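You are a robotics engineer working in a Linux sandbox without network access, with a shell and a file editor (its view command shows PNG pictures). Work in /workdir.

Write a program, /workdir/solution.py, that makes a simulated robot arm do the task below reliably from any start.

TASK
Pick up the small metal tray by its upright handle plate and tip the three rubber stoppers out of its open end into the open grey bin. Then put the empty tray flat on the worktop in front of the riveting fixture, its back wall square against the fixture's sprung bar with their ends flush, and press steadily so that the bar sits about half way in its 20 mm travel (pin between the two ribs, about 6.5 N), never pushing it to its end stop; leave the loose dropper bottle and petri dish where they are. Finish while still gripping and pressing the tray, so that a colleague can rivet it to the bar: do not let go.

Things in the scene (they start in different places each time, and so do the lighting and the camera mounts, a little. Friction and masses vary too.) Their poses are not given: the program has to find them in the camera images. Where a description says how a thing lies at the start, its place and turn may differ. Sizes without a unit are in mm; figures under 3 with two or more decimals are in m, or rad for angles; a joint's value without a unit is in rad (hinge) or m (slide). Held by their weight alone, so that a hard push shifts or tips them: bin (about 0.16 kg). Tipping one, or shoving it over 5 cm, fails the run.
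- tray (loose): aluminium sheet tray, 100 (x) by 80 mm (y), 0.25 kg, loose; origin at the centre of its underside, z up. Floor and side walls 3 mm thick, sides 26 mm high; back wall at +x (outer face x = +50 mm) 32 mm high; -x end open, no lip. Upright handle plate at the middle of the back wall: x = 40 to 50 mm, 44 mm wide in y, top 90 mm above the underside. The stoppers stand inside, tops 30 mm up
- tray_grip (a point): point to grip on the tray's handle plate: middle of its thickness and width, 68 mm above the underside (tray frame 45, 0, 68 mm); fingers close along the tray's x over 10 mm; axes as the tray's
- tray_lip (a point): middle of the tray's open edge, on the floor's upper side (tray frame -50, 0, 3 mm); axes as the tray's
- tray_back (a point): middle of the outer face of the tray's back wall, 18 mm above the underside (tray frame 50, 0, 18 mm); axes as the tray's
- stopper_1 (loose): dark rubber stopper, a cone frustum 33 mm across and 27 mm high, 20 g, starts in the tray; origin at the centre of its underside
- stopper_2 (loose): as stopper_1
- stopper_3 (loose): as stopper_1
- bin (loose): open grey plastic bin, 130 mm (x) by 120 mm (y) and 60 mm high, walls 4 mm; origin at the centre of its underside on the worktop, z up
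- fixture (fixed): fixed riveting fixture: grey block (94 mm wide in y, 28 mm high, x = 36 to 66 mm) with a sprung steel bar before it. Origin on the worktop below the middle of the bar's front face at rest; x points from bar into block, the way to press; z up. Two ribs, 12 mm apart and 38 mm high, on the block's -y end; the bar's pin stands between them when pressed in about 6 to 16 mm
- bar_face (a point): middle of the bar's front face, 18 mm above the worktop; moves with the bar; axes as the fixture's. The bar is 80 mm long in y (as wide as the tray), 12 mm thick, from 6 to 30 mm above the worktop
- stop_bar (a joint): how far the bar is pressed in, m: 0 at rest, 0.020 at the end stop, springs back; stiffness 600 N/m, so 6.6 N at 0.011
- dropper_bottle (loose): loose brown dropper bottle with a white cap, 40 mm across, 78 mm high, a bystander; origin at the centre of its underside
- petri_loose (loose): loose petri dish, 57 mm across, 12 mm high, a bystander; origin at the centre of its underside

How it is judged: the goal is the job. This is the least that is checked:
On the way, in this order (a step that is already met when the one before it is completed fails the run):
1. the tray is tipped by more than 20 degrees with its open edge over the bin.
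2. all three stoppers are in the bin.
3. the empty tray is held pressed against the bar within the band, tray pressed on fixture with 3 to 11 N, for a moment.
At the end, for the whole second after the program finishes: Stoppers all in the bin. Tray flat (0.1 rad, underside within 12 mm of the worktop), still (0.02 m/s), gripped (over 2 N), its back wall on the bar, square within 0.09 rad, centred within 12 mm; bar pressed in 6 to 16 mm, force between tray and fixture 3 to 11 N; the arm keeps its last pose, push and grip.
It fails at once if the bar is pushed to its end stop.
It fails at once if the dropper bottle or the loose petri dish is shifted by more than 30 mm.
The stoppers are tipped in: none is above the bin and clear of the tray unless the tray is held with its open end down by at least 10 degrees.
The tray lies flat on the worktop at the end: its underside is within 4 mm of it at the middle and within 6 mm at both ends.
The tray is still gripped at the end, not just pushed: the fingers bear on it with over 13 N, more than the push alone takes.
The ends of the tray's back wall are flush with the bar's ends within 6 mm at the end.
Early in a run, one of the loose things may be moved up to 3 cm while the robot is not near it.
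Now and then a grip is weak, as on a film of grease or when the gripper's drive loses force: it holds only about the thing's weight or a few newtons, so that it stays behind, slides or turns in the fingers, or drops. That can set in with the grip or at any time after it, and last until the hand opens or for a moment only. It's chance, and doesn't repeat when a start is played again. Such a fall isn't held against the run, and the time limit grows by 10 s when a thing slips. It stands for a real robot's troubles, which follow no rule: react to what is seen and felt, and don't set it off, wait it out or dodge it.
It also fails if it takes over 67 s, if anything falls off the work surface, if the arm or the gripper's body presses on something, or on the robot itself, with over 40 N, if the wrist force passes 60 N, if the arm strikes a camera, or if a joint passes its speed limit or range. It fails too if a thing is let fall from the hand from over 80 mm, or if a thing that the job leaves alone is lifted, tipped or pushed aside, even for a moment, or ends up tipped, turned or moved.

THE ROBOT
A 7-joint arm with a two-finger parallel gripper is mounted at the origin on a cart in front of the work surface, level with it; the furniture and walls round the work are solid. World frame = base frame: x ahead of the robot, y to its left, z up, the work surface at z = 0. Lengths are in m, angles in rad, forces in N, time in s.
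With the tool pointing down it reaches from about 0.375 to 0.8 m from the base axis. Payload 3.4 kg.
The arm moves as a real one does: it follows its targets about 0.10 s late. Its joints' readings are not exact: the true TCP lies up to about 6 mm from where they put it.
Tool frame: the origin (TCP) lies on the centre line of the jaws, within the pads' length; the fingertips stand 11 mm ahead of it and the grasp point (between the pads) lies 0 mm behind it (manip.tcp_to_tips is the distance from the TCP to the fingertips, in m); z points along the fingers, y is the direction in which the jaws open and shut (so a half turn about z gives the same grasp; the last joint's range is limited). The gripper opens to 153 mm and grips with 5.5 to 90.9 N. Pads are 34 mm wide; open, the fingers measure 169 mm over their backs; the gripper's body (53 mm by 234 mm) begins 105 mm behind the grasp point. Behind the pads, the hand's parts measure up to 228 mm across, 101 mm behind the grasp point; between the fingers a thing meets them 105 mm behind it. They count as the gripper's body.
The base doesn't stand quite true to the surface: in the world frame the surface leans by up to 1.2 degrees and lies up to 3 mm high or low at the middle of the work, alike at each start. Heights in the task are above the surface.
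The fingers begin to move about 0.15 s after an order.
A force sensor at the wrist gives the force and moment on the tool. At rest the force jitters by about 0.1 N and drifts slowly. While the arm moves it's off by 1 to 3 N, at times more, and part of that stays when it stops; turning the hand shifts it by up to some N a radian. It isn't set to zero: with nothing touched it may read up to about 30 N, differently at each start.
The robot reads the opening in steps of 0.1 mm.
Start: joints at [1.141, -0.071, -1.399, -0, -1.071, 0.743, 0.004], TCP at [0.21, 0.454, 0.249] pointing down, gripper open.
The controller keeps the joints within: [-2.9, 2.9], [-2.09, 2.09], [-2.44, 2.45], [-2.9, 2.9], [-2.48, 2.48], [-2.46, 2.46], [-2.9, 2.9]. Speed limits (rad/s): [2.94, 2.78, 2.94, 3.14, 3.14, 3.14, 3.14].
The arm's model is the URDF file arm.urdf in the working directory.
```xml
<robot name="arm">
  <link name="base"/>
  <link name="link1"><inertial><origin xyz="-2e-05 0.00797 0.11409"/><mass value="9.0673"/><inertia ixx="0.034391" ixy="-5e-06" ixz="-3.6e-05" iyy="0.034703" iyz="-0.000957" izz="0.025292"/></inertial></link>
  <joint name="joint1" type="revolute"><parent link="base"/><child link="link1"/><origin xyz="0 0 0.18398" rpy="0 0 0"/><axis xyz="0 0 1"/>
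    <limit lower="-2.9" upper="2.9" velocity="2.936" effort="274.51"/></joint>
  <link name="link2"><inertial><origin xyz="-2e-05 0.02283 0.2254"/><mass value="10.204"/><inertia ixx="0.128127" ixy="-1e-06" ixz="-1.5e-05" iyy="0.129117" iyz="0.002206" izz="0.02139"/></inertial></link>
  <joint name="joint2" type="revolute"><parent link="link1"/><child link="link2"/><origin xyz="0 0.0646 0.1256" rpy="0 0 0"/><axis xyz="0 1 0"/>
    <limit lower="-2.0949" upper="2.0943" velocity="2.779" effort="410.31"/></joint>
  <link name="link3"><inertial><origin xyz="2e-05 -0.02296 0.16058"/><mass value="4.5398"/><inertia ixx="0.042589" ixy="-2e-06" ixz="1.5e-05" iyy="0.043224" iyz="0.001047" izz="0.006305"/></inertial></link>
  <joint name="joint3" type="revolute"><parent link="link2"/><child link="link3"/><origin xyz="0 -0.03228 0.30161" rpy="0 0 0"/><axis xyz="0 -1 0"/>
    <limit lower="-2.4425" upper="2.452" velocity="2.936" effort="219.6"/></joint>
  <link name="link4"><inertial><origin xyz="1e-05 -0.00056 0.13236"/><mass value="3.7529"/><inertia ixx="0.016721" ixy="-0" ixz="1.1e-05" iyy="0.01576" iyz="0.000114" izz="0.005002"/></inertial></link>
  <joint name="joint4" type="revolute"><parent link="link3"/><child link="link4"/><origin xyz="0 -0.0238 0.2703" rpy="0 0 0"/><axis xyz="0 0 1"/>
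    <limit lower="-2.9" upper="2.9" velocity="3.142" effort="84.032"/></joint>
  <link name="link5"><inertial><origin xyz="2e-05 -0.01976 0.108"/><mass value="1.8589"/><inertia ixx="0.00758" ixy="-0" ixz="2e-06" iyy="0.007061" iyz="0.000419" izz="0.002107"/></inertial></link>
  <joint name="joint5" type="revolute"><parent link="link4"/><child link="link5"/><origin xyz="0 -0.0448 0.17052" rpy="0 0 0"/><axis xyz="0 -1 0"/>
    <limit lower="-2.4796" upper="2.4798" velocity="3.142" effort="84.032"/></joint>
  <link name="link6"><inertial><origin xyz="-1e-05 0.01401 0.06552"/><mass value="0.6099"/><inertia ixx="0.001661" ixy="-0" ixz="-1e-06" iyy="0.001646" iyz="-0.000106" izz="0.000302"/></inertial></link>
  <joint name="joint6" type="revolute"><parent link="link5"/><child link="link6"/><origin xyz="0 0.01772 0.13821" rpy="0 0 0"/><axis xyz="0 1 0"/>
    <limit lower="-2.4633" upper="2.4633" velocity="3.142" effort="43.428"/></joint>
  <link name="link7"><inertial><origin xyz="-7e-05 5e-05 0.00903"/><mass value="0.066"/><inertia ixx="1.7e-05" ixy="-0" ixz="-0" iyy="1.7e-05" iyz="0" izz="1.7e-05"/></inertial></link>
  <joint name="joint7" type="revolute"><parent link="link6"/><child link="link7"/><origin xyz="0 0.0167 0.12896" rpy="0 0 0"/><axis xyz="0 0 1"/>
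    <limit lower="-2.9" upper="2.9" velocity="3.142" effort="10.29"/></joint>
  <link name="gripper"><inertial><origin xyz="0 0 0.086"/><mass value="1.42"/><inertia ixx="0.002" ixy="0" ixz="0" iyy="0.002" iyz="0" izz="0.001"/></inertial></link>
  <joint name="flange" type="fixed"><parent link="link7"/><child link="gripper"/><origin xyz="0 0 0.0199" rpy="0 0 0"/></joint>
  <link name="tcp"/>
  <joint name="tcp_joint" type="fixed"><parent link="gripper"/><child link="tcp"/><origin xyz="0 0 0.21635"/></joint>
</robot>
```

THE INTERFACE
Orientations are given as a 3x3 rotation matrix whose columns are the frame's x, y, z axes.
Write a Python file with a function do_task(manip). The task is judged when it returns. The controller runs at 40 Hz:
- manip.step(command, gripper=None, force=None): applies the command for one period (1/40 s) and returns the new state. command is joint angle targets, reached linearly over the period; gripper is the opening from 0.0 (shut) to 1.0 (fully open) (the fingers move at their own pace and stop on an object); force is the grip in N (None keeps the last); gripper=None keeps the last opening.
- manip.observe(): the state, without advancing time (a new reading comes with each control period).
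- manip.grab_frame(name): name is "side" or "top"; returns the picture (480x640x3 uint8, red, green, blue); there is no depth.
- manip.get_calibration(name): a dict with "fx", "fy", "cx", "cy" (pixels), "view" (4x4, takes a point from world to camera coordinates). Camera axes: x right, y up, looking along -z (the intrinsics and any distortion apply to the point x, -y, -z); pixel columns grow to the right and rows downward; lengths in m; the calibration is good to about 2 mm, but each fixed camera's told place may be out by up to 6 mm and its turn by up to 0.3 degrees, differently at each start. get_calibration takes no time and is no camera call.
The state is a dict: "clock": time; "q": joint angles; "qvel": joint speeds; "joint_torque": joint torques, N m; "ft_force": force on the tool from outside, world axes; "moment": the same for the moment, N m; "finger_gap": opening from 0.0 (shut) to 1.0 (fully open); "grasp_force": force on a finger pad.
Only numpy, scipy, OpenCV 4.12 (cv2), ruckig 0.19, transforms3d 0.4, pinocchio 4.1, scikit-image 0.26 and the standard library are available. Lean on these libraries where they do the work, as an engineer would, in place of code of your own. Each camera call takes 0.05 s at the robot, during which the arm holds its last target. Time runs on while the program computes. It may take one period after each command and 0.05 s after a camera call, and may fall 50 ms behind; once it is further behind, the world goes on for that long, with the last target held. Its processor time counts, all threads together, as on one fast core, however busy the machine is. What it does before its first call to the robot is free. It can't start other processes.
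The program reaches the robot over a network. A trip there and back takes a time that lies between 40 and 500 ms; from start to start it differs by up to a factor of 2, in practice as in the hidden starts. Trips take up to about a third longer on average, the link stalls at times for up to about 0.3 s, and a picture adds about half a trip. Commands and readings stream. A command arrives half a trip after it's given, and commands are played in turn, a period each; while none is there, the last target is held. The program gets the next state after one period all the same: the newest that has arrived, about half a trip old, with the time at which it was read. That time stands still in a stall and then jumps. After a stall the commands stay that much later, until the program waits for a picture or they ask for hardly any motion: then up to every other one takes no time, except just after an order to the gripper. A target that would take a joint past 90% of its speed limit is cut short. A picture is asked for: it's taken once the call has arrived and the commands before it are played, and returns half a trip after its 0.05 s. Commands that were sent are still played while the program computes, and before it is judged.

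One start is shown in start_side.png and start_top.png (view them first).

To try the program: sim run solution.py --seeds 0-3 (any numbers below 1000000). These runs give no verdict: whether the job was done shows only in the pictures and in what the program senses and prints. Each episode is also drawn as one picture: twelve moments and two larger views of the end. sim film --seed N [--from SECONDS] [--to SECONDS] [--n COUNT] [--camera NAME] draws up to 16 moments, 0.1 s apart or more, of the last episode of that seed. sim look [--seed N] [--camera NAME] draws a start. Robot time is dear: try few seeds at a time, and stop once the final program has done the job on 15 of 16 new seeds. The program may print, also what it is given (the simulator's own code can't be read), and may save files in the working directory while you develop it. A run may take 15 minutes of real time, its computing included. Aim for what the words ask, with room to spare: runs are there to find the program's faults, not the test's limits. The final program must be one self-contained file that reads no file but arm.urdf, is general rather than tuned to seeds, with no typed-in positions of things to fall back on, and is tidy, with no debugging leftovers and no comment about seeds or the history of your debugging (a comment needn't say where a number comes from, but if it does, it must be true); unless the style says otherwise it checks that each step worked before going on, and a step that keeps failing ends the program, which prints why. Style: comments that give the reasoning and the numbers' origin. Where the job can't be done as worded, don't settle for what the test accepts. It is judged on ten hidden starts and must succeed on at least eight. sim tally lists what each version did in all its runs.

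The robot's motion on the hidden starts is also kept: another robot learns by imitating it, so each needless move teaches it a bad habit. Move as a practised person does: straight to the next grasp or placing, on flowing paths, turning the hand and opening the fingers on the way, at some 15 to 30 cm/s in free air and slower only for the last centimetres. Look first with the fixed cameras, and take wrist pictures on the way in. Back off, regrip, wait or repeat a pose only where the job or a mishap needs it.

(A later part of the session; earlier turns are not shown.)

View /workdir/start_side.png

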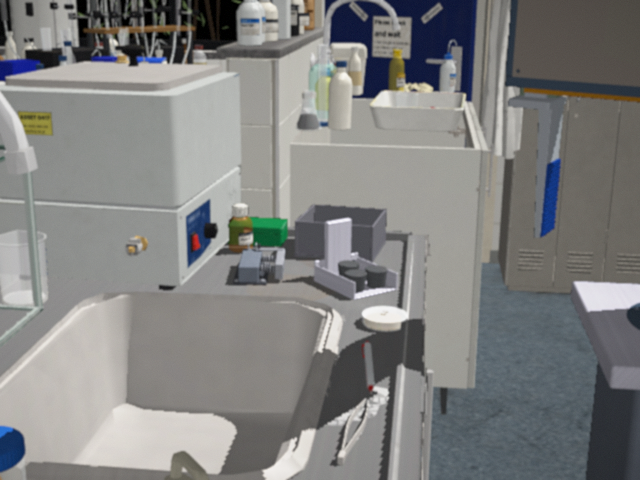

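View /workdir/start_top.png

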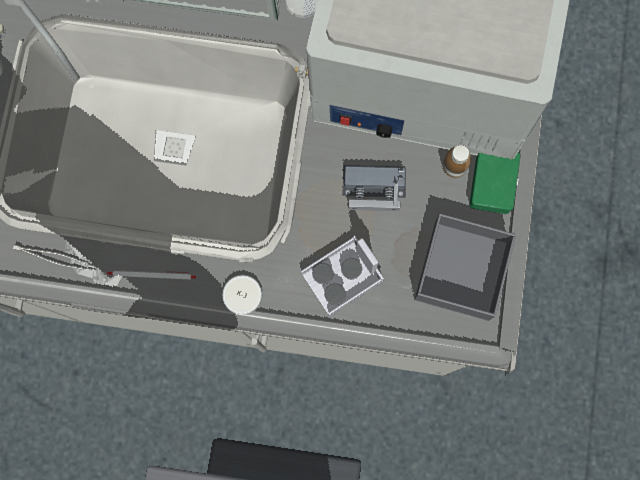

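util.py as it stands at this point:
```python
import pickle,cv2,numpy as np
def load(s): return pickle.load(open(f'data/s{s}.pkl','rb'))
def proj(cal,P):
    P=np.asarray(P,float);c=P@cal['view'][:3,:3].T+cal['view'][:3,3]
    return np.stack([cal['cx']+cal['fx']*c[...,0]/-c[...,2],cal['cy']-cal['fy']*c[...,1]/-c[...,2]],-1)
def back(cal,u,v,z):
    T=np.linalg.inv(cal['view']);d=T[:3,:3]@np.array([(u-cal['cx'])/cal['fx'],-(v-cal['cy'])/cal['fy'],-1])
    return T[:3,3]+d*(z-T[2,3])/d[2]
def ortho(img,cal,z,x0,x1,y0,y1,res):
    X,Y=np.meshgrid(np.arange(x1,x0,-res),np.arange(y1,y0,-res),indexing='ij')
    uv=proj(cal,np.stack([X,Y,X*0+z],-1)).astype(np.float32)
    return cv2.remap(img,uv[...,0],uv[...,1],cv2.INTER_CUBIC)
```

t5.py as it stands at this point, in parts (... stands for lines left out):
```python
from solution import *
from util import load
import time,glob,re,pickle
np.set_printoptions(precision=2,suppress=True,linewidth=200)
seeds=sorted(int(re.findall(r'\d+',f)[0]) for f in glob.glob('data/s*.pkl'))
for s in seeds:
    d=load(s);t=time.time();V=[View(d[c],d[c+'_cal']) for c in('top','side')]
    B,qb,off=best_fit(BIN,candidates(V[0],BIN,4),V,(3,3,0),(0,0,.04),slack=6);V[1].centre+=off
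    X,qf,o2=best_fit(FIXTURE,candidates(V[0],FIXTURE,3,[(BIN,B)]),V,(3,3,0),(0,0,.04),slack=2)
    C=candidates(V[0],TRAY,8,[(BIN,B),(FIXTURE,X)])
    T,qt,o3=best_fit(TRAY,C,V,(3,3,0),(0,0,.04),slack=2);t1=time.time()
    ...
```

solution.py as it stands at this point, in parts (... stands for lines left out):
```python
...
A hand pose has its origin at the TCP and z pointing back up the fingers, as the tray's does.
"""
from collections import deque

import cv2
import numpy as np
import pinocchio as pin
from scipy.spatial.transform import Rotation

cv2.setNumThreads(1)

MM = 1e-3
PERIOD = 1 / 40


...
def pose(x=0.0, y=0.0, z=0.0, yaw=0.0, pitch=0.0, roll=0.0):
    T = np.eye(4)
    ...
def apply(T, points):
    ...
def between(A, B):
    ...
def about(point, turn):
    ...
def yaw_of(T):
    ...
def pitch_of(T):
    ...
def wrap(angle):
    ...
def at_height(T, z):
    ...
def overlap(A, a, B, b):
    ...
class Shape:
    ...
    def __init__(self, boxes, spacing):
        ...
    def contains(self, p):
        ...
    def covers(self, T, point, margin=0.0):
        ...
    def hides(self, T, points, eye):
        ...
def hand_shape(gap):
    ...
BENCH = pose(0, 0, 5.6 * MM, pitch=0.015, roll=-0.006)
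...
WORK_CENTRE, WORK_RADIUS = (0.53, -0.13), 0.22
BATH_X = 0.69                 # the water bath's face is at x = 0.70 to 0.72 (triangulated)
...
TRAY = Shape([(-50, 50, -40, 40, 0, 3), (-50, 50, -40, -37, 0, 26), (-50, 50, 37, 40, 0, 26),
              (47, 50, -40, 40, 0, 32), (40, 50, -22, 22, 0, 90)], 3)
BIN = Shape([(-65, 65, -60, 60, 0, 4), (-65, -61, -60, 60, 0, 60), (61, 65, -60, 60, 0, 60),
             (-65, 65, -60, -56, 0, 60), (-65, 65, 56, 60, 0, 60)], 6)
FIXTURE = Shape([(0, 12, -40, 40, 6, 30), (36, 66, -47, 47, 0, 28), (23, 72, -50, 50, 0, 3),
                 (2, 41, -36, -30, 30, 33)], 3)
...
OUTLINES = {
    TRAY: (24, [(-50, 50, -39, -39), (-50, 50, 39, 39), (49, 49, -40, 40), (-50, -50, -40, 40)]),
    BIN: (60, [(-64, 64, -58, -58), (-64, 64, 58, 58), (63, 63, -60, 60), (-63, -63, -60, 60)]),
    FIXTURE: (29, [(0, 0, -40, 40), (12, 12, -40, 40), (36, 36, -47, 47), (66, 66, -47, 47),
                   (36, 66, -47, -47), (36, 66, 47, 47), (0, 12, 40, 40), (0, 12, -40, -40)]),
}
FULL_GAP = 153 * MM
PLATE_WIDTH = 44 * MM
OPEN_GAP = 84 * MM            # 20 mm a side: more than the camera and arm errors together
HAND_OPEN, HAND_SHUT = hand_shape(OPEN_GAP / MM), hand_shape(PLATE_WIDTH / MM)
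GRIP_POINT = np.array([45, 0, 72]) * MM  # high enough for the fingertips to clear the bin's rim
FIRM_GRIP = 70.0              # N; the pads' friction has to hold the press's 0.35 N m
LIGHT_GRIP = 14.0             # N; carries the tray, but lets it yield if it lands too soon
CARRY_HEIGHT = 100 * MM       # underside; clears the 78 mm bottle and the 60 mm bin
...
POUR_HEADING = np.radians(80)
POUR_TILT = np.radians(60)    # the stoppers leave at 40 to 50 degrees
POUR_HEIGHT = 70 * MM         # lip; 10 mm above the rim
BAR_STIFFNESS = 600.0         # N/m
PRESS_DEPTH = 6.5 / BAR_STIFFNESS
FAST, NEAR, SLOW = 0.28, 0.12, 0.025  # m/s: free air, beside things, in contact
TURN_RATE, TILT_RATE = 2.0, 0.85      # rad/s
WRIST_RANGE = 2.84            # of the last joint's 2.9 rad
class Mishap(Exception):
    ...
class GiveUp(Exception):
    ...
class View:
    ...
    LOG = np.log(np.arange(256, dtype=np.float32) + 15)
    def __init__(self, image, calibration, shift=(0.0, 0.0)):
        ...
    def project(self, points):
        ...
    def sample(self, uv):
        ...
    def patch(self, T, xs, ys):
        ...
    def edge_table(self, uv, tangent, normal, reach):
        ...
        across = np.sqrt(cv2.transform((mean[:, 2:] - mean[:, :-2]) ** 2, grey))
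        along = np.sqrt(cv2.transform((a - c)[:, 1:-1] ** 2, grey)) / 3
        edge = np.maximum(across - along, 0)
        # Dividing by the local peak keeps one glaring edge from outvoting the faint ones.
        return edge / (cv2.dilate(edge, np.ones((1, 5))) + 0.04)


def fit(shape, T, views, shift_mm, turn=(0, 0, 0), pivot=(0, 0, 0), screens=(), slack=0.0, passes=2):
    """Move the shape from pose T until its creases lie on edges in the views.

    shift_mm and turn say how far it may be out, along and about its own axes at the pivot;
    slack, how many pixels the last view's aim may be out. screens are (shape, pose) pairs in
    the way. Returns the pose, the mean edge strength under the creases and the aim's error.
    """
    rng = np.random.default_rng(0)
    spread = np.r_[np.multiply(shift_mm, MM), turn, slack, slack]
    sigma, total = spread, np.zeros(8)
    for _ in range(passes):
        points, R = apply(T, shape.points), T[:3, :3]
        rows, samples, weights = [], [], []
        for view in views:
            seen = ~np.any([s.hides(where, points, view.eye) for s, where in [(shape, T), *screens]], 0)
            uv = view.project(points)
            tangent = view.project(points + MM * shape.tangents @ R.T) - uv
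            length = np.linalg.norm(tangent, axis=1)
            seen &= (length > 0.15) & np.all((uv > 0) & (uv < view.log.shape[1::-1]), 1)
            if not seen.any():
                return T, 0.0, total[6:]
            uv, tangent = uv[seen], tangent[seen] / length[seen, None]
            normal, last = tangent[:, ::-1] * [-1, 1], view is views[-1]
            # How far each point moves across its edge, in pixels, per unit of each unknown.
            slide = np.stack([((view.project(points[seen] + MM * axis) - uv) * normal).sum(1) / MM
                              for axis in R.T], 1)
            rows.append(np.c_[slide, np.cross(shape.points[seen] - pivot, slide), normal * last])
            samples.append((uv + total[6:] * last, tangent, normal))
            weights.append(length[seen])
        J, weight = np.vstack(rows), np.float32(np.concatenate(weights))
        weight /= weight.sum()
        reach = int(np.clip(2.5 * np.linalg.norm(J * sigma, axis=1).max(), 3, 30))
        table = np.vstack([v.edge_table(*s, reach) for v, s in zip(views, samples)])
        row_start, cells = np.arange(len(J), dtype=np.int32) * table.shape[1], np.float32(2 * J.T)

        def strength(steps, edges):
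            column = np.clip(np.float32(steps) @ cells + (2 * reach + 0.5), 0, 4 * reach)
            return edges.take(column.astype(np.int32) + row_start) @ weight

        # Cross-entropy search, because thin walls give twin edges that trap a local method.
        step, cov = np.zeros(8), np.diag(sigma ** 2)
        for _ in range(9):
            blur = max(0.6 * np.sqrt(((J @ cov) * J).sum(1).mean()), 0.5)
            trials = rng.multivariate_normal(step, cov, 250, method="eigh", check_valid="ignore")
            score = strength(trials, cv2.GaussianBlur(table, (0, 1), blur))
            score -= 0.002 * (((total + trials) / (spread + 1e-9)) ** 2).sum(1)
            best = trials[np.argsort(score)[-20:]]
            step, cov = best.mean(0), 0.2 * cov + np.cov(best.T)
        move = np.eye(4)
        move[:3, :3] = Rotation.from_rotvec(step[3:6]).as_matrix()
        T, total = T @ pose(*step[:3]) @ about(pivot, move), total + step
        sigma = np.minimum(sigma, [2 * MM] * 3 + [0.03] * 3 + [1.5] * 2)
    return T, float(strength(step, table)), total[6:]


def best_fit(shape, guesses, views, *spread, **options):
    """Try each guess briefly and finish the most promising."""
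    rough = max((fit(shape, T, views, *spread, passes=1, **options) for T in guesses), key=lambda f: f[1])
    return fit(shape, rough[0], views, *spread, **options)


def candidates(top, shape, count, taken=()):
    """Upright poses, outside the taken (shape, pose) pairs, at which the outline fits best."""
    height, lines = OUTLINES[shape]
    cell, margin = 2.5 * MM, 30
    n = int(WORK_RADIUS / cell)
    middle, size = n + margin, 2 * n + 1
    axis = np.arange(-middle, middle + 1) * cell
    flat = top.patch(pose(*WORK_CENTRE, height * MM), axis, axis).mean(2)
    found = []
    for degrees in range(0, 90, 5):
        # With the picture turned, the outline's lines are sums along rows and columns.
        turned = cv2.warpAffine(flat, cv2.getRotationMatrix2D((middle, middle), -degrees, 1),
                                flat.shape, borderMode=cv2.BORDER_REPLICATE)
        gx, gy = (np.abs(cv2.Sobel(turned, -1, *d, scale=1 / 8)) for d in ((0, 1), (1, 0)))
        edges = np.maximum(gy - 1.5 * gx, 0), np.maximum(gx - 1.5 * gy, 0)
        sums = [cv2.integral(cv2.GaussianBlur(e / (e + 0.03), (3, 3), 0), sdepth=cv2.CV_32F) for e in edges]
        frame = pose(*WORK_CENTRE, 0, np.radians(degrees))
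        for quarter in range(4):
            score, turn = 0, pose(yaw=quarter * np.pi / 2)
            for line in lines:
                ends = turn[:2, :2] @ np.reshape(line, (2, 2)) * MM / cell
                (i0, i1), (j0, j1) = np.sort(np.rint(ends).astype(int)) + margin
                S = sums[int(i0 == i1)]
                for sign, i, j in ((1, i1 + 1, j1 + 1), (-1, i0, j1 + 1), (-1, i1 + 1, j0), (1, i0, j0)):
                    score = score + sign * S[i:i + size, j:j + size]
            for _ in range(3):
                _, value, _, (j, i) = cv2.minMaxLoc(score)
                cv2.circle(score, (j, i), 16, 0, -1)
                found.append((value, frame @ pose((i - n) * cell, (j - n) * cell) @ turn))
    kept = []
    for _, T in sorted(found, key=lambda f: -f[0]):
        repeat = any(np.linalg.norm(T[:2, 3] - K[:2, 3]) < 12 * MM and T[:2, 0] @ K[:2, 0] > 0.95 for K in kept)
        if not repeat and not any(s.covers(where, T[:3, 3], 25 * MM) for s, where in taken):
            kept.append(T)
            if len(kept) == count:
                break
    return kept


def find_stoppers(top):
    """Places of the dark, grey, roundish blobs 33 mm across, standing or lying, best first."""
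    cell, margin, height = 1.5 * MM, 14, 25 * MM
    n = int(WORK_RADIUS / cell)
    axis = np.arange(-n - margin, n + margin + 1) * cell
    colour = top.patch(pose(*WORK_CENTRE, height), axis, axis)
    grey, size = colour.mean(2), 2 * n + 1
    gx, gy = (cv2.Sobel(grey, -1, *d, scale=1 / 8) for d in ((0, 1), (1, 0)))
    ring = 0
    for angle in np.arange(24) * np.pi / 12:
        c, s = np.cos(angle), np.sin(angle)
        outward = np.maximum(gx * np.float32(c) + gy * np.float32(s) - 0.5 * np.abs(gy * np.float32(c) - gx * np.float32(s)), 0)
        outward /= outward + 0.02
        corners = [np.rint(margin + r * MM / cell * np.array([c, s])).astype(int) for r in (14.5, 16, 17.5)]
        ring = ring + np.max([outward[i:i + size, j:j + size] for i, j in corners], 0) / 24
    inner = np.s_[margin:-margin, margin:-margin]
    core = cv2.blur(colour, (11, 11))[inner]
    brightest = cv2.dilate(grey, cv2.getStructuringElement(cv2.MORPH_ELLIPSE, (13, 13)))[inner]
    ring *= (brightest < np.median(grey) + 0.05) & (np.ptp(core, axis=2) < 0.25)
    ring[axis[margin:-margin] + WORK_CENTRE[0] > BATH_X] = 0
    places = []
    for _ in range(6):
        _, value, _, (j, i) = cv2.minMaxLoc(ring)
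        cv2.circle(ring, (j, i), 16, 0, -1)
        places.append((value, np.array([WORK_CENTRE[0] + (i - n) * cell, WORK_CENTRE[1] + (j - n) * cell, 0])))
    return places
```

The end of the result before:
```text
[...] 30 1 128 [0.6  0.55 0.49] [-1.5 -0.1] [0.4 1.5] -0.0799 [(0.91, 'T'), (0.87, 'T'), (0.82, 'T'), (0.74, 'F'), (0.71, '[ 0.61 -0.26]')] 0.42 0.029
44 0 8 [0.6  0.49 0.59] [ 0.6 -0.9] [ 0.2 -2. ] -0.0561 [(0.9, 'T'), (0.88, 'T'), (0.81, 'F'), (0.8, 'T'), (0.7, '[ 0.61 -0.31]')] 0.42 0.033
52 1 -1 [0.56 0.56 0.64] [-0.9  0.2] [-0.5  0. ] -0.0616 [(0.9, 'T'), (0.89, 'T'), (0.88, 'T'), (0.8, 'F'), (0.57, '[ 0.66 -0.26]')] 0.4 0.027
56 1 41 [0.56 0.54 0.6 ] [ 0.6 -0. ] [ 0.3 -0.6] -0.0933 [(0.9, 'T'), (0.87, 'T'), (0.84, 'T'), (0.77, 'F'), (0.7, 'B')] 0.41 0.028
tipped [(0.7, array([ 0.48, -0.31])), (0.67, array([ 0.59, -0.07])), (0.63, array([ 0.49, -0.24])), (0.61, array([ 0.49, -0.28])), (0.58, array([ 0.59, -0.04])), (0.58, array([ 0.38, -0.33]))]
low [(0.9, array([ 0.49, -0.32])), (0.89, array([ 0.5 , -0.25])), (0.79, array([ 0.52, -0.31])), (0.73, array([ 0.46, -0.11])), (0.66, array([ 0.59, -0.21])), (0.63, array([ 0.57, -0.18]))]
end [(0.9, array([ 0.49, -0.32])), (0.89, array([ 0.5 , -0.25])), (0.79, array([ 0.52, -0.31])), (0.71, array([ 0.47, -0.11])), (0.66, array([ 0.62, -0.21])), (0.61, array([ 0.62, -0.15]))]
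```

```bash
cd /workdir; python - <<'E'
s=open('solution.py').read()
s=s.replace('''                for sign, i, j in ((1, i1 + 1, j1 + 1), (-1, i0, j1 + 1), (-1, i1 + 1, j0), (1, i0, j0)):
                    score = score + sign * S[i:i + size, j:j + size]
''','''                total = sum(sign * S[i:i + size, j:j + size] for sign, i, j in
                            ((1, i1 + 1, j1 + 1), (-1, i0, j1 + 1), (-1, i1 + 1, j0), (1, i0, j0)))
                # The root favours an outline with all its sides over two long bench edges.
                score = score + np.sqrt(np.abs(total))
''')
s=s.replace('''    rough = max((fit(shape, T, views, *spread, passes=1, **options) for T in guesses), key=lambda f: f[1])
    return fit(shape, rough[0], views, *spread, **options)
''','''    rough = sorted((fit(shape, T, views, *spread, passes=1, **options) for T in guesses), key=lambda f: -f[1])
    return max((fit(shape, f[0], views, *spread, **options) for f in rough[:2]), key=lambda f: f[1])
''').replace("finish the most promising.","finish the two most promising.")
i=s.index('def find_stoppers')
s=s[:i]+'''def find_stoppers(top, fixture):
    """(score, place) of the dark, grey, roundish blobs 33 mm across, best first.

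    The score is how much of a ring round the place gets brighter outwards: 0.8 to 0.95 for
    most stoppers, standing or lying, and under 0.8 for shadows.
    """
    cell, margin = 1.5 * MM, 14
    n = int(WORK_RADIUS / cell)
    axis = np.arange(-n - margin, n + margin + 1) * cell
    colour = top.patch(pose(*WORK_CENTRE, 25 * MM), axis, axis)
    grey, size = colour.mean(2), 2 * n + 1
    gx, gy = (cv2.Sobel(grey, -1, *d, scale=1 / 8) for d in ((0, 1), (1, 0)))
    ring = 0
    for angle in np.arange(24) * np.pi / 12:
        c, s = np.float32([np.cos(angle), np.sin(angle)])
        outward = np.maximum(gx * c + gy * s - 0.5 * np.abs(gy * c - gx * s), 0)
        outward /= outward + 0.02
        corners = np.rint(margin + np.outer([14.5, 16, 17.5], [c, s]) * MM / cell).astype(int)
        ring = ring + np.max([outward[i:i + size, j:j + size] for i, j in corners], 0) / 24
    brightest = cv2.dilate(grey, cv2.getStructuringElement(cv2.MORPH_ELLIPSE, (13, 13)))
    dark_grey = (brightest < np.median(grey) + 0.05) & (np.ptp(cv2.blur(colour, (11, 11)), axis=2) < 0.25)
    ring *= dark_grey[margin:-margin, margin:-margin]
    found = []
    for _ in range(8):
        _, score, _, (j, i) = cv2.minMaxLoc(ring)
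        cv2.circle(ring, (j, i), 16, 0, -1)
        place = apply(pose(*WORK_CENTRE), [(i - n) * cell, (j - n) * cell, 0])
        if place[0] < BATH_X and not FIXTURE.covers(fixture, place, 5 * MM):
            found.append((score, place))
    return found


def dark_share(side, tray):
    """The share of the tray's opening that looks much darker than its near wall from the side."""
    opening = side.patch(tray @ pose(z=26 * MM), np.arange(-42, 36, 2) * MM, np.arange(-24, 32, 4) * MM)
    wall = side.patch(tray @ pose(y=40 * MM, roll=np.pi / 2), np.arange(-42, 42, 4) * MM, np.arange(12, 22, 2) * MM)
    return float(np.mean(opening.mean(2) < np.median(wall) - 0.4))


# --------------------------------------------------------------------------------------- arm

class Arm:
    """Moves the hand along smooth paths and keeps track of what it feels."""

    HAND_TO_TCP = np.diag([-1.0, 1, -1, 1])
    REST = np.array([0, 0.1, -1.3, 0, -1.0, 0.75, 0])  # elbow up, all joints well within range
    WINDOW = np.hanning(18) / np.hanning(18).sum()     # 0.4 s: under 2 m/s^2 at full speed

    def __init__(self, manip):
        self.manip = manip
        self.model = pin.buildModelFromUrdf("arm.urdf")
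        self.data, self.tcp = self.model.createData(), self.model.getFrameId("tcp")
        self.state = manip.observe()
        self.q = np.array(self.state["q"])
        self.forces = deque([self.state["ft_force"]], maxlen=40)
        self.gap, self.squeeze = FULL_GAP, FIRM_GRIP

    def hand(self, q):
        pin.framesForwardKinematics(self.model, self.data, q)
        return between(BENCH, self.data.oMf[self.tcp].homogeneous @ self.HAND_TO_TCP)

    @property
    def target(self):
        return self.hand(self.q)

    @property
    def actual(self):
        return self.hand(np.asarray(self.state["q"]))

    def force(self, count):
        """The median of the last readings of the wrist force."""
        return np.median(list(self.forces)[-count:], axis=0) @ BENCH[:3, :3]

    def solve(self, hand, q):
        """Joint angles near q for the hand pose."""
        goal = BENCH @ hand @ self.HAND_TO_TCP
        for i in range(12):
            J = pin.computeFrameJacobian(self.model, self.data, q, self.tcp, pin.LOCAL_WORLD_ALIGNED)
            now = pin.updateFramePlacement(self.model, self.data, self.tcp)
            error = np.r_[goal[:3, 3] - now.translation, pin.log3(goal[:3, :3] @ now.rotation.T)]
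            if np.linalg.norm(error) < 2e-5:
                return q
            # The spare joint drifts to rest only as the hand moves, so a still hand is a still arm.
            drift = (self.REST - q) * [0, 1, 1, 1, 1, 1, 0] * min(np.linalg.norm(error), 0.05) * (i == 0)
            q = q + drift + J.T @ np.linalg.solve(J @ J.T + 1e-5 * np.eye(6), error - J @ drift)
        raise GiveUp(f"the arm can't reach {hand[:3, 3].round(3)}")

    @staticmethod
    def twist(hand):
        """The hand's yaw from the arm's own bearing; upright, it is minus the last joint's angle."""
        return wrap(yaw_of(hand) - np.arctan2(hand[1, 3], hand[0, 3]))

    def coordinates(self, hand):
        """x, y, z, yaw, pitch and roll, with yaw unwrapped the way the last joint can turn."""
        roll, pitch, yaw = pin.rpy.matrixToRpy(hand[:3, :3].copy())
        bearing = np.arctan2(hand[1, 3], hand[0, 3])
        return np.r_[hand[:3, 3], bearing + wrap(yaw - bearing), pitch, roll]

    def plan(self, waypoints):
        """Joint targets through (hand pose, speed) waypoints.

        Straight legs at steady speed are smoothed over time, which rounds the corners and
        gives gentle starts and stops while leaving the end point exact.
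        """
        corners = np.array([self.coordinates(T) for T in [self.target] + [w[0] for w in waypoints]])
        legs = np.diff(corners, axis=0)
        seconds = np.max([np.linalg.norm(legs[:, :3], axis=1) / [w[1] for w in waypoints],
                          np.abs(legs[:, 3]) / TURN_RATE, np.abs(legs[:, 4:]).max(1) / TILT_RATE], 0)
        ticks = np.r_[0, np.cumsum(seconds / PERIOD + 1e-6)]
        times = np.arange(2 - len(self.WINDOW), ticks[-1] + len(self.WINDOW) - 2)
        smooth = [np.convolve(np.interp(times, ticks, c), self.WINDOW, "valid") for c in corners.T]
        path = [self.q]
        for c in np.transpose(smooth):
            path.append(self.solve(pose(*c), path[-1]))
        path = np.array(path)
        if np.any(np.abs(path) > self.model.upperPositionLimit - 0.015):
            raise GiveUp("a move would take a joint past its range")
        return path

    def move(self, waypoints, stop=lambda: False):
        """Follow the waypoints. If stop() comes true, brake along the path and return False."""
        path = self.plan(waypoints)
        busiest = (np.abs(np.diff(path, axis=0)) / PERIOD / self.model.velocityLimit).max()
        pace, at, end, stopped = min(1.0, 0.75 / (busiest + 1e-9)), 0.0, len(path) - 1, False
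        while at < end and pace > 0:
            at = min(at + pace, end)
            i = min(int(at), end - 1)
            self.step(path[i] + (at - i) * (path[i + 1] - path[i]))
            stopped = stopped or stop()
            pace -= 0.25 * stopped
        return not stopped

    def step(self, q):
        self.q = q
        self.state = self.manip.step(q, gripper=self.gap / FULL_GAP, force=self.squeeze)
        self.forces.append(self.state["ft_force"])

    def hold(self, seconds, until=lambda: False):
        for _ in range(round(seconds / PERIOD)):
            self.step(self.q)
            if until():
                return True
        return False

    def close(self, force):
        """Shut the jaws and return the gap at which they stop."""
        self.gap, self.squeeze = 0.0, force
        self.hold(1.0, lambda: self.state["grasp_force"] > 0.8 * force)
        return self.state["finger_gap"] * FULL_GAP

    def open(self, gap):
        self.gap = gap
        self.hold(1.0, lambda: self.state["finger_gap"] * FULL_GAP > gap - 4 * MM)

    def bump_guard(self, limit):
        """A test that comes true when something pushes the hand up by more than limit N."""
        free = self.force(40)[2]
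        return lambda: self.force(2)[2] - free > limit


# --------------------------------------------------------------------------------------- job

class Job:
    def __init__(self, manip):
        self.manip, self.arm = manip, Arm(manip)
        self.side_shift = np.zeros(2)  # pixels that make the side camera agree with the top one
        self.offset = np.zeros(3)      # where the cameras see the hand, less where the joints put it
        self.offset_known = False      # its y can only be measured while pouring
        self.fixture = self.bin = self.tray = None
        self.grip = None               # the tray's pose in the hand, while it is held
        self.loaded = True             # the tray has stoppers in it
        self.strays = []               # places of stoppers lying on the worktop

    # ---- looking

    def look(self, *names):
        self.arm.hold(0.1)  # the arm runs that far behind its targets
        views = [View(self.manip.grab_frame(name), self.manip.get_calibration(name),
                      self.side_shift * (name == "side")) for name in names]
        self.arm.state = self.manip.observe()
        return views

    def hand(self):
        return pose(*self.offset) @ self.arm.actual

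    def survey(self):
        """Find everything, with the arm out of the top camera's way."""
        views = self.look("top", "side")
        top, spread = views[0], ((3, 3, 0), (0, 0, 0.04))
        if self.fixture is None:
            # 6 mm and 0.3 degrees on each camera can put the side picture 15 pixels out.
            self.bin, _, shift = best_fit(BIN, candidates(top, BIN, 3), views, *spread, slack=6)
            views[1].centre += shift
            self.fixture, quality, more = best_fit(
                FIXTURE, candidates(top, FIXTURE, 3, [(BIN, self.bin)]), views, *spread, slack=2)
            if quality < 0.35:
                raise GiveUp("the fixture is not to be seen")
            views[1].centre += more
            self.side_shift = shift + more
        self.bin, quality, _ = best_fit(BIN, self.near(self.bin), views, (8, 8, 0), (0, 0, 0.08))
        if quality < 0.3:
            raise GiveUp("the bin is not to be seen")
        guesses = candidates(top, TRAY, 6, [(BIN, self.bin), (FIXTURE, self.fixture)])
        tray = best_fit(TRAY, guesses, views, *spread, slack=1.5)[0]
        # From above the tray looks much the same either way round, so try both with care.
        self.tray, quality, _ = best_fit(TRAY, [tray, tray @ pose(yaw=np.pi)], views, *spread, slack=1.5)
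        LOG("survey", quality, self.tray[:2, 3], yaw_of(self.tray), self.bin[:2, 3], self.fixture[:2, 3], yaw_of(self.fixture))
        if quality < 0.42:
            raise GiveUp("the tray is not standing upright on the worktop")
        self.count_stoppers(top)

    def count_stoppers(self, top):
        """Look for strays only if some of the three are in neither the tray nor the bin."""
        blobs = find_stoppers(top, self.fixture)
        in_tray = sum(score > 0.65 and TRAY.covers(self.tray, p, -5 * MM) for score, p in blobs)
        in_bin = sum(score > 0.75 and BIN.covers(self.bin, p, -12 * MM) for score, p in blobs)
        loose = [p for score, p in blobs
                 if score > 0.75 and not TRAY.covers(self.tray, p) and not BIN.covers(self.bin, p)]
        self.loaded, self.strays = in_tray > 0, loose[:max(0, 3 - in_tray - in_bin * self.offset_known)]
        LOG("stoppers", in_tray, in_bin, self.strays, [round(b[0], 2) for b in blobs])

    @staticmethod
    def near(T):
        """Guesses for a thing that may have been moved by up to 3 cm."""
        return [T] + [pose(0.02 * np.cos(a), 0.02 * np.sin(a)) @ T for a in np.arange(6) * np.pi / 3]

    def follow(self, shape, T, views, screens):
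        """The thing's pose, changed only if it clearly fits better somewhere nearby."""
        stayed = fit(shape, T, views, (1, 1, 0), (0, 0, 0.01), screens=screens, slack=1, passes=1)[1]
        moved, quality, _ = best_fit(shape, self.near(T), views, (6, 6, 0), (0, 0, 0.08), screens=screens)
        LOG("follow", stayed, quality, (moved - T)[:2, 3] * 1e3, wrap(yaw_of(moved) - yaw_of(T)))
        return moved if quality > stayed + 0.06 else T

    def see_held_tray(self, views, hand):
        """Check that the tray has neither slid nor swung in the fingers; return its pose."""
        expected = hand @ self.grip
        options = dict(shift_mm=(4, 1.5, 3), turn=(0, 0.03, 0), pivot=GRIP_POINT, screens=[(HAND_SHUT, hand)])
        seen, quality, _ = fit(TRAY, expected, views, **options)
        # Let loose, the tray hangs with its open end 0.45 rad down; else it slides out downwards.
        hang = -0.45 - pitch_of(expected)
        slips = [expected @ about(GRIP_POINT, pose(pitch=hang * k)) for k in (0.33, 0.67, 1)]
        slips += [pose(z=-drop * MM) @ expected for drop in (14, 28)]
        other = max((fit(TRAY, T, views, passes=1, **options) for T in slips), key=lambda f: f[1])
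        if other[1] > quality + 0.03:
            seen = other[0]
        change = between(expected @ pose(*GRIP_POINT), seen @ pose(*GRIP_POINT))
        LOG("held", quality, other[1], change[:3, 3] * 1e3, pitch_of(change))
        if abs(pitch_of(change)) > 0.06 or abs(change[2, 3]) > 8 * MM:
            raise Mishap("the tray has slipped in the fingers")
        return seen

    # ---- moving

    def go(self, waypoints, stop=lambda: False):
        """Move the hand through (pose, speed) waypoints given as the cameras see things."""
        return self.arm.move([(pose(*-self.offset) @ T, speed) for T, speed in waypoints], stop)

    def holding(self):
        return abs(self.arm.state["finger_gap"] * FULL_GAP - PLATE_WIDTH) < 5 * MM

    def grip_failing(self):
        return not self.holding() or self.arm.state["grasp_force"] < 0.6 * self.arm.squeeze

    def carry(self, waypoints, stop=lambda: False):
        """Move the held tray through (pose, speed) waypoints, feeling for a failing grip."""
        from_tray = np.linalg.inv(self.grip)
        done = self.go([(T @ from_tray, speed) for T, speed in waypoints], lambda: self.grip_failing() or stop())
        if not done and not stop():
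            raise Mishap("the grip is failing" if self.holding() else "the tray has dropped")
        return done

    def aim(self):
        """Where the hand has been sent, as the cameras see things."""
        return pose(*self.offset) @ self.arm.target

    def stand_clear(self):
        """Rise and swing to the left until the top camera sees the whole work area."""
        start = self.aim()
        height = max(start[2, 3], 0.15)
        clear = pose(WORK_CENTRE[0] - 0.08, WORK_CENTRE[1] + WORK_RADIUS + 0.08, height + 0.02)
        clear = clear @ pose(yaw=np.clip(self.arm.twist(start), -1.5, 1.5))
        self.go([(pose(z=height - start[2, 3]) @ start, FAST), (clear, FAST)])

    # ---- the steps

    def choose_grip(self):
        """Of the two ways round, the one for which the last joint's range lasts to the end."""
        grips = [np.linalg.inv(pose(*GRIP_POINT, turn)) for turn in (0, np.pi)]
        return next(g for g in grips if self.in_range(self.tray, g))

    def in_range(self, tray, grip):
        return abs(self.arm.twist(tray @ np.linalg.inv(grip))) < WRIST_RANGE

    def pick_up(self):
        """Grip the plate and lift the tray far enough to see that it comes along."""
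        arm = self.arm
        arm.gap = OPEN_GAP
        for _ in range(3):
            grip = self.choose_grip()
            grasp = self.tray @ np.linalg.inv(grip)
            # The fingertips stop 20 mm above the plate, in case the tray has been moved.
            above, start = pose(z=50 * MM) @ grasp, self.aim()
            rise = [(at_height(start, above[2, 3]), FAST)] if start[2, 3] < above[2, 3] - 5 * MM else []
            self.go(rise + [(above, FAST)])
            side = self.look("side")
            hand = self.hand()
            seen = self.see_hand(HAND_OPEN, side, (6, 0, 4))
            self.offset[0] += (seen - hand)[0, 3]
            tray = self.follow(TRAY, self.tray, side, [(HAND_OPEN, seen)])
            shifted = np.linalg.norm(apply(tray, GRIP_POINT) - apply(self.tray, GRIP_POINT))
            self.tray = tray
            if shifted < 8 * MM and self.in_range(tray, grip):
                break
        else:
            raise Mishap("the tray is not where it was seen")
        grasp = self.tray @ np.linalg.inv(grip)
        if not self.go([(pose(z=35 * MM) @ grasp, FAST), (grasp, NEAR)], arm.bump_guard(8)):
            raise Mishap("the fingers met something on the way down")
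        arm.close(FIRM_GRIP)
        if self.grip_failing():
            raise Mishap("the fingers did not close firmly on the plate")
        self.grip = grip
        # At 30 mm a tray that slips still rests on its open end, too flat to spill.
        self.carry([(pose(z=30 * MM) @ self.tray, FAST)])
        side = self.look("side")
        hand = self.hand()
        tray = self.see_held_tray(side, hand)
        if self.loaded:
            self.bin = self.follow(BIN, self.bin, side, [(TRAY, tray), (HAND_SHUT, hand)])

    def see_hand(self, shape, views, shift_mm):
        """The hand's pose in the views; shift_mm is how far it may be out along the bench's axes."""
        hand = self.hand()
        seen, quality, _ = fit(shape, hand, views, shift_mm, bench_axes=True)
        LOG("hand", quality, (seen - hand)[:3, 3] * 1e3)
        if quality < 0.25:
            raise Mishap("the hand is not to be seen where it should be")
        return seen

    def pour(self):
        """Carry the tray over the bin and tip it about its open edge."""
        start = self.aim() @ self.grip
        # The open edge stops a little short of the middle, since the stoppers fly forwards.
        lip = pose(*self.bin[:2, 3], 0, POUR_HEADING) @ pose(8 * MM)
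        path = [(at_height(start, CARRY_HEIGHT), FAST)]
        for k in np.linspace(0, 1, 7):
            height = CARRY_HEIGHT + min(1, 2 * k) * (POUR_HEIGHT - CARRY_HEIGHT)
            path.append((lip @ pose(z=height, pitch=-k * POUR_TILT) @ pose(50 * MM), FAST))
        self.carry(path)
        self.arm.hold(0.15)  # with the pictures' time, enough for the last stopper to slide out
        views = self.look("top", "side")
        hand = self.see_hand(HAND_SHUT, views, (5, 7, 5))
        self.offset[1] += (hand - self.hand())[1, 3]
        self.offset_known = True
        tray = self.see_held_tray(views, hand)
        # The jaws fix the tray sideways, but not where along the pads the plate sits.
        self.grip = self.grip @ pose(apply(between(hand @ self.grip, tray), GRIP_POINT)[0] - GRIP_POINT[0])
        self.loaded = False
        self.strays += [p for score, p in find_stoppers(views[0], self.fixture)
                        if score > 0.8 and not BIN.covers(self.bin, p, 30 * MM)]

    def landing_place(self):
        """A free place for the tray just before the bar, as square as the last joint allows."""
        for turn in np.radians([0, 10, 20, 30]):
            # If the bin stands in the way, the tray lands beside it and slides across.
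            for aside in np.arange(0, 60, 2) * MM:
                place = self.fixture @ pose(-10 * MM - 40 * MM * np.sin(turn), aside, 0, turn) @ pose(-50 * MM)
                if not overlap(place, np.array([-90, 55, -47, 47]) * MM, self.bin, np.array([-65, 65, -60, 60]) * MM):
                    break
            if self.in_range(place, self.grip):
                return place, turn == 0
        raise GiveUp("there is no place to put the tray down")

    def way_out(self, tray, height):
        """Waypoints that level a tipped tray about its open edge while lifting it to the height."""
        lip, tilt = tray @ pose(-50 * MM), pitch_of(tray)
        return [(at_height(lip, lip[2, 3] + min(1, 2 * k) * (height - lip[2, 3]))
                 @ pose(pitch=(1 - k) * tilt) @ pose(50 * MM), FAST) for k in np.linspace(0.25, 1, 4)]

    def put_down(self):
        """Land the tray before the bar. Returns whether it stands square to it."""
        arm, start = self.arm, self.aim() @ self.grip
        place, square = self.landing_place()
        # Coming in on a slant, a tray that has swung in the fingers stays clear of the bar.
        approach = place @ pose(-30 * MM, 0, 40 * MM)
        close_by = np.linalg.norm((start - place)[:2, 3]) < 25 * MM and start[:3, 0] @ place[:3, 0] > 0.85
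        if not close_by:
            over = self.way_out(start, CARRY_HEIGHT) + [(at_height(approach, CARRY_HEIGHT), FAST), (approach, FAST)]
        path = ([] if close_by else over) + [(place @ pose(z=12 * MM), NEAR), (place @ pose(z=3 * MM), NEAR / 2)]

        def landed_early():
            low = (self.hand() @ self.grip)[2, 3] < 0.085 and abs(pitch_of(arm.actual)) < 0.05
            if low:
                arm.squeeze = LIGHT_GRIP
            return low and arm.force(2)[2] - arm.force(40)[2] > 6

        if not self.carry(path, landed_early):
            raise Mishap("the tray landed too soon")
        self.free_force = arm.force(40)
        self.touch_down()
        arm.squeeze = FIRM_GRIP
        return square

    def touch_down(self):
        """Creep down until the worktop takes the tray's weight, and call that height zero."""
        arm, touched = self.arm, self.arm.bump_guard(2.0)
        start = arm.target
        for depth in np.arange(0.2, 10, 0.2) * MM:
            arm.step(arm.solve(pose(z=-depth) @ start, arm.q))
            if touched():
                break
        else:
            raise Mishap("the worktop was not felt under the tray")
        # The targets have run ahead of the arm; take them back to where it was at the touch.
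        arm.step(arm.solve(pose(z=arm.actual[2, 3] - start[2, 3] + 0.2 * MM) @ start, arm.q))
        self.tray = self.aim() @ self.grip
        LOG("touch", self.tray[:3, 3] * 1e3)
        self.grip = between(self.aim(), pose(z=-self.tray[2, 3]) @ self.tray)
        self.tray = self.aim() @ self.grip

    def seen_depth(self, side):
        """How far the tray's back wall stands past the bar's face at rest, seen from the side."""
        tray = self.see_held_tray(side, self.hand())
        return apply(between(self.fixture, tray), [50 * MM, 0, 18 * MM])[0], tray

    def press(self):
        """Slide the tray into the bar. Returns False if it turns out not to be empty."""
        arm, side = self.arm, self.look("side")
        depth, tray = self.seen_depth(side)
        LOG("dark", dark_share(side[0], tray), "depth", depth)
        if dark_share(side[0], tray) > 0.1:
            self.loaded = True
            return False

        def push(count):
            return (self.free_force - arm.force(count)) @ self.fixture[:3, 0]

        def lead():
            """The depth that the joints imply."""
            return apply(between(self.fixture, self.hand() @ self.grip), [50 * MM, 0, 18 * MM])[0]

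        error = depth - lead()
        goal = PRESS_DEPTH - error
        path = [(self.fixture @ pose(-53 * MM - error), 2 * SLOW)]
        for _ in range(4):
            # The guard's 9 N is 15 mm deep, which leaves room to stop before the 20 mm end.
            self.carry(path + [(self.fixture @ pose(goal - 50 * MM), SLOW)], lambda: push(3) > 9)
            arm.hold(0.2)
            depth, _ = self.seen_depth(self.look("side"))
            arm.hold(0.1)
            force, path = push(6), []
            LOG("press", depth * 1e3, force, (depth - lead() - error) * 1e3, arm.force(6) - self.free_force)
            if self.grip_failing() or depth - lead() - error < -4 * MM:
                raise Mishap("the tray gave way in the fingers under the push")
            if abs(force / BAR_STIFFNESS - depth) > 7 * MM:
                raise Mishap(f"a push of {force:.1f} N does not go with a depth of {depth / MM:.0f} mm")
            # Friction on the worktop blurs the force and pixels blur the depth, so use both.
            short = PRESS_DEPTH - (depth + force / BAR_STIFFNESS) / 2
            if abs(short) < 1.8 * MM:
                print(f"Holding the tray on the bar: {depth / MM:.1f} mm in, {force:.1f} N.")
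                return True
            goal = lead() + short
        raise Mishap("the bar does not settle half way")

    def let_go(self):
        self.arm.open(OPEN_GAP)
        self.grip = None

    def load_strays(self):
        """Put up to two stray stoppers into the empty tray, since they have to be tipped in."""
        arm = self.arm
        for stray, slot, yaw in zip(self.strays, (14 * MM, -24 * MM), self.stray_yaws):
            grasp = pose(*stray[:2], 19 * MM, yaw)  # the fingertips stay 8 mm above the worktop
            # Clear of the tray's 90 mm plate.
            high = at_height(grasp, 0.125)
            arm.gap = 60 * MM
            if not self.go([(high, FAST), (at_height(grasp, 0.05), FAST), (grasp, NEAR / 2)], arm.bump_guard(6)):
                raise Mishap("the fingers met something beside a stray stopper")
            if not 20 * MM < arm.close(LIGHT_GRIP) < 45 * MM:
                raise Mishap("the fingers missed a stray stopper")
            drop = self.tray @ pose(slot, 0, 25 * MM)
            if abs(arm.twist(drop)) > np.pi / 2:
                drop = drop @ pose(yaw=np.pi)
            self.go([(high, FAST), (at_height(drop, 0.125), FAST), (at_height(drop, 0.06), FAST), (drop, NEAR / 2)],
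                    arm.bump_guard(6))
            arm.open(arm.state["finger_gap"] * FULL_GAP + 12 * MM)
            self.go([(at_height(drop, 0.125), FAST)])
        self.strays, self.loaded = self.strays[2:], True

    def recover(self):
        """After a mishap, get the tray onto the worktop and the hand open."""
        arm = self.arm
        if self.grip is not None and self.holding():
            start, from_tray = self.aim() @ self.grip, np.linalg.inv(self.grip)
            if start[2, 3] < 5 * MM:
                # On the worktop already: ease off the bar so that it doesn't shove the tray.
                depth = apply(between(self.fixture, start), [50 * MM, 0, 0])
                back = np.clip(depth[0] + 5 * MM, 0, 20 * MM) * (abs(depth[1]) < 20 * MM)
                path = [(start @ pose(-back), 2 * SLOW)]
            elif start[2, 3] < 45 * MM:
                path = [(at_height(start, 0), NEAR / 2)]
            else:
                # A swung tray's open end hangs 40 mm low.
                place = self.landing_place()[0]
                approach = place @ pose(-35 * MM, 0, 45 * MM)
                self.go([(T @ from_tray, speed) for T, speed in self.way_out(start, CARRY_HEIGHT + 0.015) + [
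                    (at_height(approach, CARRY_HEIGHT + 0.015), FAST), (approach, NEAR)]], lambda: not self.holding())
                path = [(place, NEAR / 2)]
            if self.holding():
                # In a light grip the tray turns flat again as it lands.
                arm.squeeze = LIGHT_GRIP / 2
                self.go([(T @ from_tray, speed) for T, speed in path], arm.bump_guard(12))
        arm.open(max(arm.gap, OPEN_GAP) if self.grip is not None or arm.gap == 0 else arm.gap)
        self.grip = None

    def attempt(self):
        """Carry the job on from wherever it stands. Returns True once the tray is pressed home."""
        if self.grip is None:
            if self.strays and not self.loaded:
                self.load_strays()
            self.pick_up()
        if self.loaded or not self.offset_known:
            self.pour()
        square = self.put_down()
        if square and not self.strays:
            return self.press()
        # A stray stopper has to be fetched, or the last joint has run out and needs a new grip.
        self.let_go()
        if self.strays:
            self.stand_clear()
            self.survey()
        return False

    def run(self):
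        self.survey()
        for _ in range(6):
            try:
                if self.attempt():
                    return
            except Mishap as mishap:
                print(f"Trying again: {mishap}.")
                self.recover()
                self.stand_clear()
                self.survey()
        raise GiveUp("six tries were not enough")


def do_task(manip):
    try:
        Job(manip).run()
    except GiveUp as reason:
        print(f"Stopping: {reason}.")
'''
# bench-axis option for fit
s=s.replace("screens=(), slack=0.0, passes=2):","screens=(), slack=0.0, passes=2,\n        bench_axes=False):")
s=s.replace("""    shift_mm and turn say how far it may be out, along and about its own axes at the pivot;
    slack, how many pixels the last view's aim may be out. screens are (shape, pose) pairs in
    the way. Returns the pose, the mean edge strength under the creases and the aim's error.""","""    shift_mm and turn say how far it may be out along and about its own axes (or the bench's) at
    the pivot; slack, how many pixels the last view's aim may be out. screens are (shape, pose)
    pairs in the way. Returns the pose, the mean edge strength on the creases and the aim's error.""")
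s=s.replace("""        points, R = apply(T, shape.points), T[:3, :3]
""","""        points, centre = apply(T, shape.points), apply(T, pivot)
        axes = np.eye(3) if bench_axes else T[:3, :3]
""").replace("shape.tangents @ R.T)","shape.tangents @ T[:3, :3].T)").replace("for axis in R.T], 1)","for axis in axes.T], 1)")
s=s.replace("np.cross(shape.points[seen] - pivot, slide)","np.cross((points[seen] - centre) @ axes, slide)")
s=s.replace("""Rotation.from_rotvec(step[3:6]).as_matrix()
        T, total = T @ pose(*step[:3]) @ about(pivot, move), total + step""","""pin.exp3(axes @ step[3:6])
        T, total = pose(*axes @ step[:3]) @ about(centre, move) @ T, total + step""").replace("from scipy.spatial.transform import Rotation\n","")
s=s.replace('''        LOG("stoppers"''','''        self.stray_yaws = [clearest_yaw(top, p) for p in self.strays]
        LOG("stoppers"''')
s=s.replace('''def dark_share(''','''def clearest_yaw(top, place):
    """The hand's yaw for gripping a stray stopper that puts the fingers on bare worktop."""
    xs, ys = np.arange(-22, 23, 2) * MM, np.r_[-44:-23:2, 24:45:2] * MM
    wide = np.linspace(-0.12, 0.12, 40)
    worktop = np.median(top.patch(pose(*WORK_CENTRE), wide, wide))

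    def clutter(yaw):
        under = np.array([top.patch(pose(*place[:2], z, yaw), xs, ys) for z in (10 * MM, 40 * MM)]) - worktop
        # Shadows are dark too, so bright patches count for more.
        return np.mean(np.minimum(np.abs(under), 0.3) + (under > 0.15))

    return min((yaw for yaw in np.radians(np.arange(-90, 90, 10))
                if yaw == 0 or place[0] + 0.117 * abs(np.sin(yaw)) + 0.02 < BATH_X), key=clutter)


def dark_share(''')
open('solution.py','w').write(s)
E
cat > dev_tail.py <<'E'

import pickle as _p, time as _t, os as _os
_L=[]
def LOG(*a):
    _L.append(a); print(f"{_M[0].clock:5.2f}",*[np.round(x,3) if isinstance(x,(float,np.floating,np.ndarray)) else x for x in a])
_M=[None]
class _Proxy:
    def __init__(s,m): s.m=m;s.log=[];s.pics=[];s.clock=0;s.tcp_to_tips=m.tcp_to_tips;s.fault=None
    def observe(s): return s.m.observe()
    def get_calibration(s,n): return s.m.get_calibration(n)
    def grab_frame(s,n):
        im=s.m.grab_frame(n);st=s.m.observe();s.clock=st['clock'];s.pics.append((n,im,s.m.get_calibration(n),st));return im
    def step(s,q,gripper=None,force=None):
        if s.fault: gripper,force=s.fault(s,gripper,force)
        st=s.m.step(q,gripper=gripper,force=force);s.clock=st['clock'];s.log.append((q,gripper,force,st));return st
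def do_task(manip):
    m=_M[0]=_Proxy(manip);job=Job(m);m.job=job;m.fault=FAULT;ok=False
    try:
        job.run();ok=True
    except GiveUp as r: print('Stopping',r)
    except Exception:
        import traceback;print(traceback.format_exc())
    LOG('finished',ok)
    if ok and AUDIT:
        m.fault=None;a=job.arm;a.hold(.5);LOG('after',a.force(8)-job.free_force)
        T=job.aim()@job.grip;job.carry([(T@pose(-.014),.05)]);a.hold(.1);job.let_go();job.stand_clear();V=job.look('top','side')
        t,q,_=fit(TRAY,T@pose(-.014),V[:1],(4,4,0),(0,0,.03));r=between(job.fixture,t)@pose(.05)
        LOG('AUDIT depth,lateral,yaw',(r[0,3]+.014)*1e3,r[1,3]*1e3,np.degrees(yaw_of(r)),q,'in bin',sum(s>.7 and BIN.covers(job.bin,p) for s,p in find_stoppers(V[0],job.fixture)))
    n=f'runs/r{_t.time_ns()}.pkl';_p.dump((m.log,m.pics,_L),open(n,'wb'));print(n)
E
mkdir -p runs
cat > mk.sh <<'E'
#!/bin/bash
# usage: mk.sh AUDIT [fault file]
(cat solution.py; echo "AUDIT=$1"; echo FAULT=None; [ -n "$2" ] && cat $2; cat dev_tail.py) > dev.py
E
chmod +x mk.sh
cat > t5.py <<'E'
import solution
from solution import *
from util import load
import time,glob,re
np.set_printoptions(precision=3,suppress=True,linewidth=200)
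solution.LOG=lambda *a:print(*[np.round(x,3) if isinstance(x,(float,np.floating,np.ndarray)) else x for x in a],end=' | ')
class M:
    def __init__(s,d):s.d=d
    def observe(s):return dict(q=np.array([1.141, -0.071, -1.399, -0, -1.071, 0.743, 0.004]),ft_force=np.zeros(3))
    def step(s,*a,**k):return s.observe()
    def grab_frame(s,n):return s.d[n]
    def get_calibration(s,n):return s.d[n+'_cal']
if __name__=='__main__':
  for s in sorted(int(re.findall(r'\d+',f)[0]) for f in glob.glob('data/s*.pkl')):
    j=Job(M(load(s)));t=time.time();print(s,end=' ');j.survey();print(round(time.time()-t,2))
E
OMP_NUM_THREADS=1 python t5.py
```

```text
0 survey 0.545 [ 0.488 -0.039] -1.07 [ 0.523 -0.279] [ 0.604 -0.114] -0.192 | stoppers 3 0 [] [0.92, 0.88, 0.84, 0.56] | 0.95
1 survey 0.571 [ 0.473 -0.044] -0.836 [ 0.506 -0.265] [ 0.594 -0.065] 0.048 | stoppers 3 0 [] [0.89, 0.88, 0.85, 0.68, 0.67] | 0.73
2 survey 0.583 [ 0.494 -0.053] -0.581 [ 0.516 -0.212] [ 0.606 -0.052] -0.168 | stoppers 3 0 [] [0.9, 0.82, 0.71, 0.68, 0.68, 0.66] | 0.72
3 survey 0.589 [ 0.473 -0.127] -0.082 [ 0.501 -0.284] [ 0.561 -0.054] 0.065 | stoppers 3 0 [] [0.95, 0.94, 0.94] | 0.72
4 survey 0.613 [ 0.463 -0.125] 1.219 [ 0.453 -0.288] [ 0.591 -0.054] -0.161 | stoppers 3 0 [] [0.92, 0.92, 0.91, 0.59] | 0.72
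5 survey 0.565 [ 0.54  -0.114] -1.408 [ 0.481 -0.27 ] [ 0.612 -0.073] -0.089 | stoppers 3 0 [] [0.93, 0.91, 0.84, 0.64] | 0.69
6 survey 0.517 [ 0.473 -0.07 ] -1.659 [ 0.531 -0.269] [ 0.562 -0.079] -0.054 | stoppers 3 0 [] [0.91, 0.91, 0.86, 0.66, 0.66, 0.64] | 0.68
7 survey 0.596 [ 0.486 -0.124] 0.096 [ 0.492 -0.258] [ 0.584 -0.074] -0.101 | stoppers 3 0 [] [0.94, 0.93, 0.92] | 0.67
8 survey 0.602 [ 0.437 -0.106] 1.199 [ 0.478 -0.285] [ 0.556 -0.067] 0.109 | stoppers 3 0 [] [0.92, 0.92, 0.9, 0.6] | 0.7
9 survey 0.53 [ 0.454 -0.084] 0.653 [ 0.512 -0.278] [ 0.565 -0.131] 0.109 | stoppers 3 0 [] [0.91, 0.88, 0.88, 0.74, 0.7] | 0.72
10 survey 0.602 [ 0.466 -0.08 ] -0.489 [ 0.484 -0.247] [ 0.609 -0.049] -0.14 | stoppers 3 0 [] [0.93, 0.93, 0.91, 0.57] | 0.65
11 survey 0.547 [ 0.501 -0.064] -1.856 [ 0.445 -0.206] [ 0.587 -0.057] -0.181 | stoppers 3 0 [] [0.92, 0.9, 0.87, 0.66, 0.63] | 0.7
12 survey 0.622 [ 0.512 -0.078] 1.43 [ 0.485 -0.263] [ 0.599 -0.088] -0.131 | stoppers 3 0 [] [0.93, 0.93, 0.88, 0.66] | 0.7
13 survey 0.584 [ 0.495 -0.078] 2.84 [ 0.51  -0.272] [ 0.56  -0.131] -0.096 | stoppers 3 0 [] [0.94, 0.94, 0.94, 0.6] | 0.65
20 survey 0.553 [ 0.457 -0.052] -1.603 [ 0.486 -0.23 ] [ 0.6   -0.132] 0.015 | stoppers 3 0 [] [0.93, 0.84, 0.83, 0.77, 0.75] | 0.58
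21 survey 0.61 [ 0.523 -0.076] -2.965 [ 0.47  -0.226] [ 0.608 -0.115] -0.155 | stoppers 3 0 [] [0.9, 0.89, 0.85, 0.7, 0.66] | 0.56
23 survey 0.651 [ 0.501 -0.055] -0.357 [ 0.523 -0.272] [ 0.576 -0.139] 0.056 | stoppers 3 0 [] [0.88, 0.87, 0.85, 0.68] | 0.63
24 survey 0.561 [ 0.507 -0.108] 2.26 [ 0.485 -0.265] [ 0.605 -0.037] 0.018 | stoppers 2 0 [array([ 0.443, -0.025,  0.   ])] [0.91, 0.84, 0.81, 0.72, 0.71] | 0.7
25 survey 0.564 [ 0.45  -0.058] -1.79 [ 0.465 -0.214] [ 0.558 -0.121] -0.055 | stoppers 3 0 [] [0.85, 0.81, 0.78, 0.69, 0.64] | 0.7
28 survey 0.559 [ 0.51  -0.032] 2.408 [ 0.509 -0.283] [ 0.598 -0.115] -0.179 | stoppers 2 0 [array([ 0.442, -0.13 ,  0.   ])] [0.93, 0.86, 0.83, 0.71] | 0.72
30 survey 0.55 [ 0.455 -0.081] -0.92 [ 0.503 -0.292] [ 0.585 -0.08 ] 0.031 | stoppers 3 0 [] [0.91, 0.87, 0.82, 0.71] | 0.72
44 survey 0.585 [ 0.495 -0.075] 0.136 [ 0.492 -0.252] [ 0.611 -0.056] 0.185 | stoppers 3 0 [] [0.9, 0.88, 0.8, 0.7, 0.6] | 0.73
52 survey 0.642 [ 0.475 -0.064] -0.016 [ 0.511 -0.221] [ 0.583 -0.062] -0.197 | stoppers 3 0 [] [0.9, 0.89, 0.88, 0.57] | 0.75
56 survey 0.599 [ 0.502 -0.145] 0.709 [ 0.471 -0.301] [ 0.609 -0.093] 0.091 | stoppers 3 0 [] [0.9, 0.87, 0.84, 0.7, 0.64] | 0.69
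```

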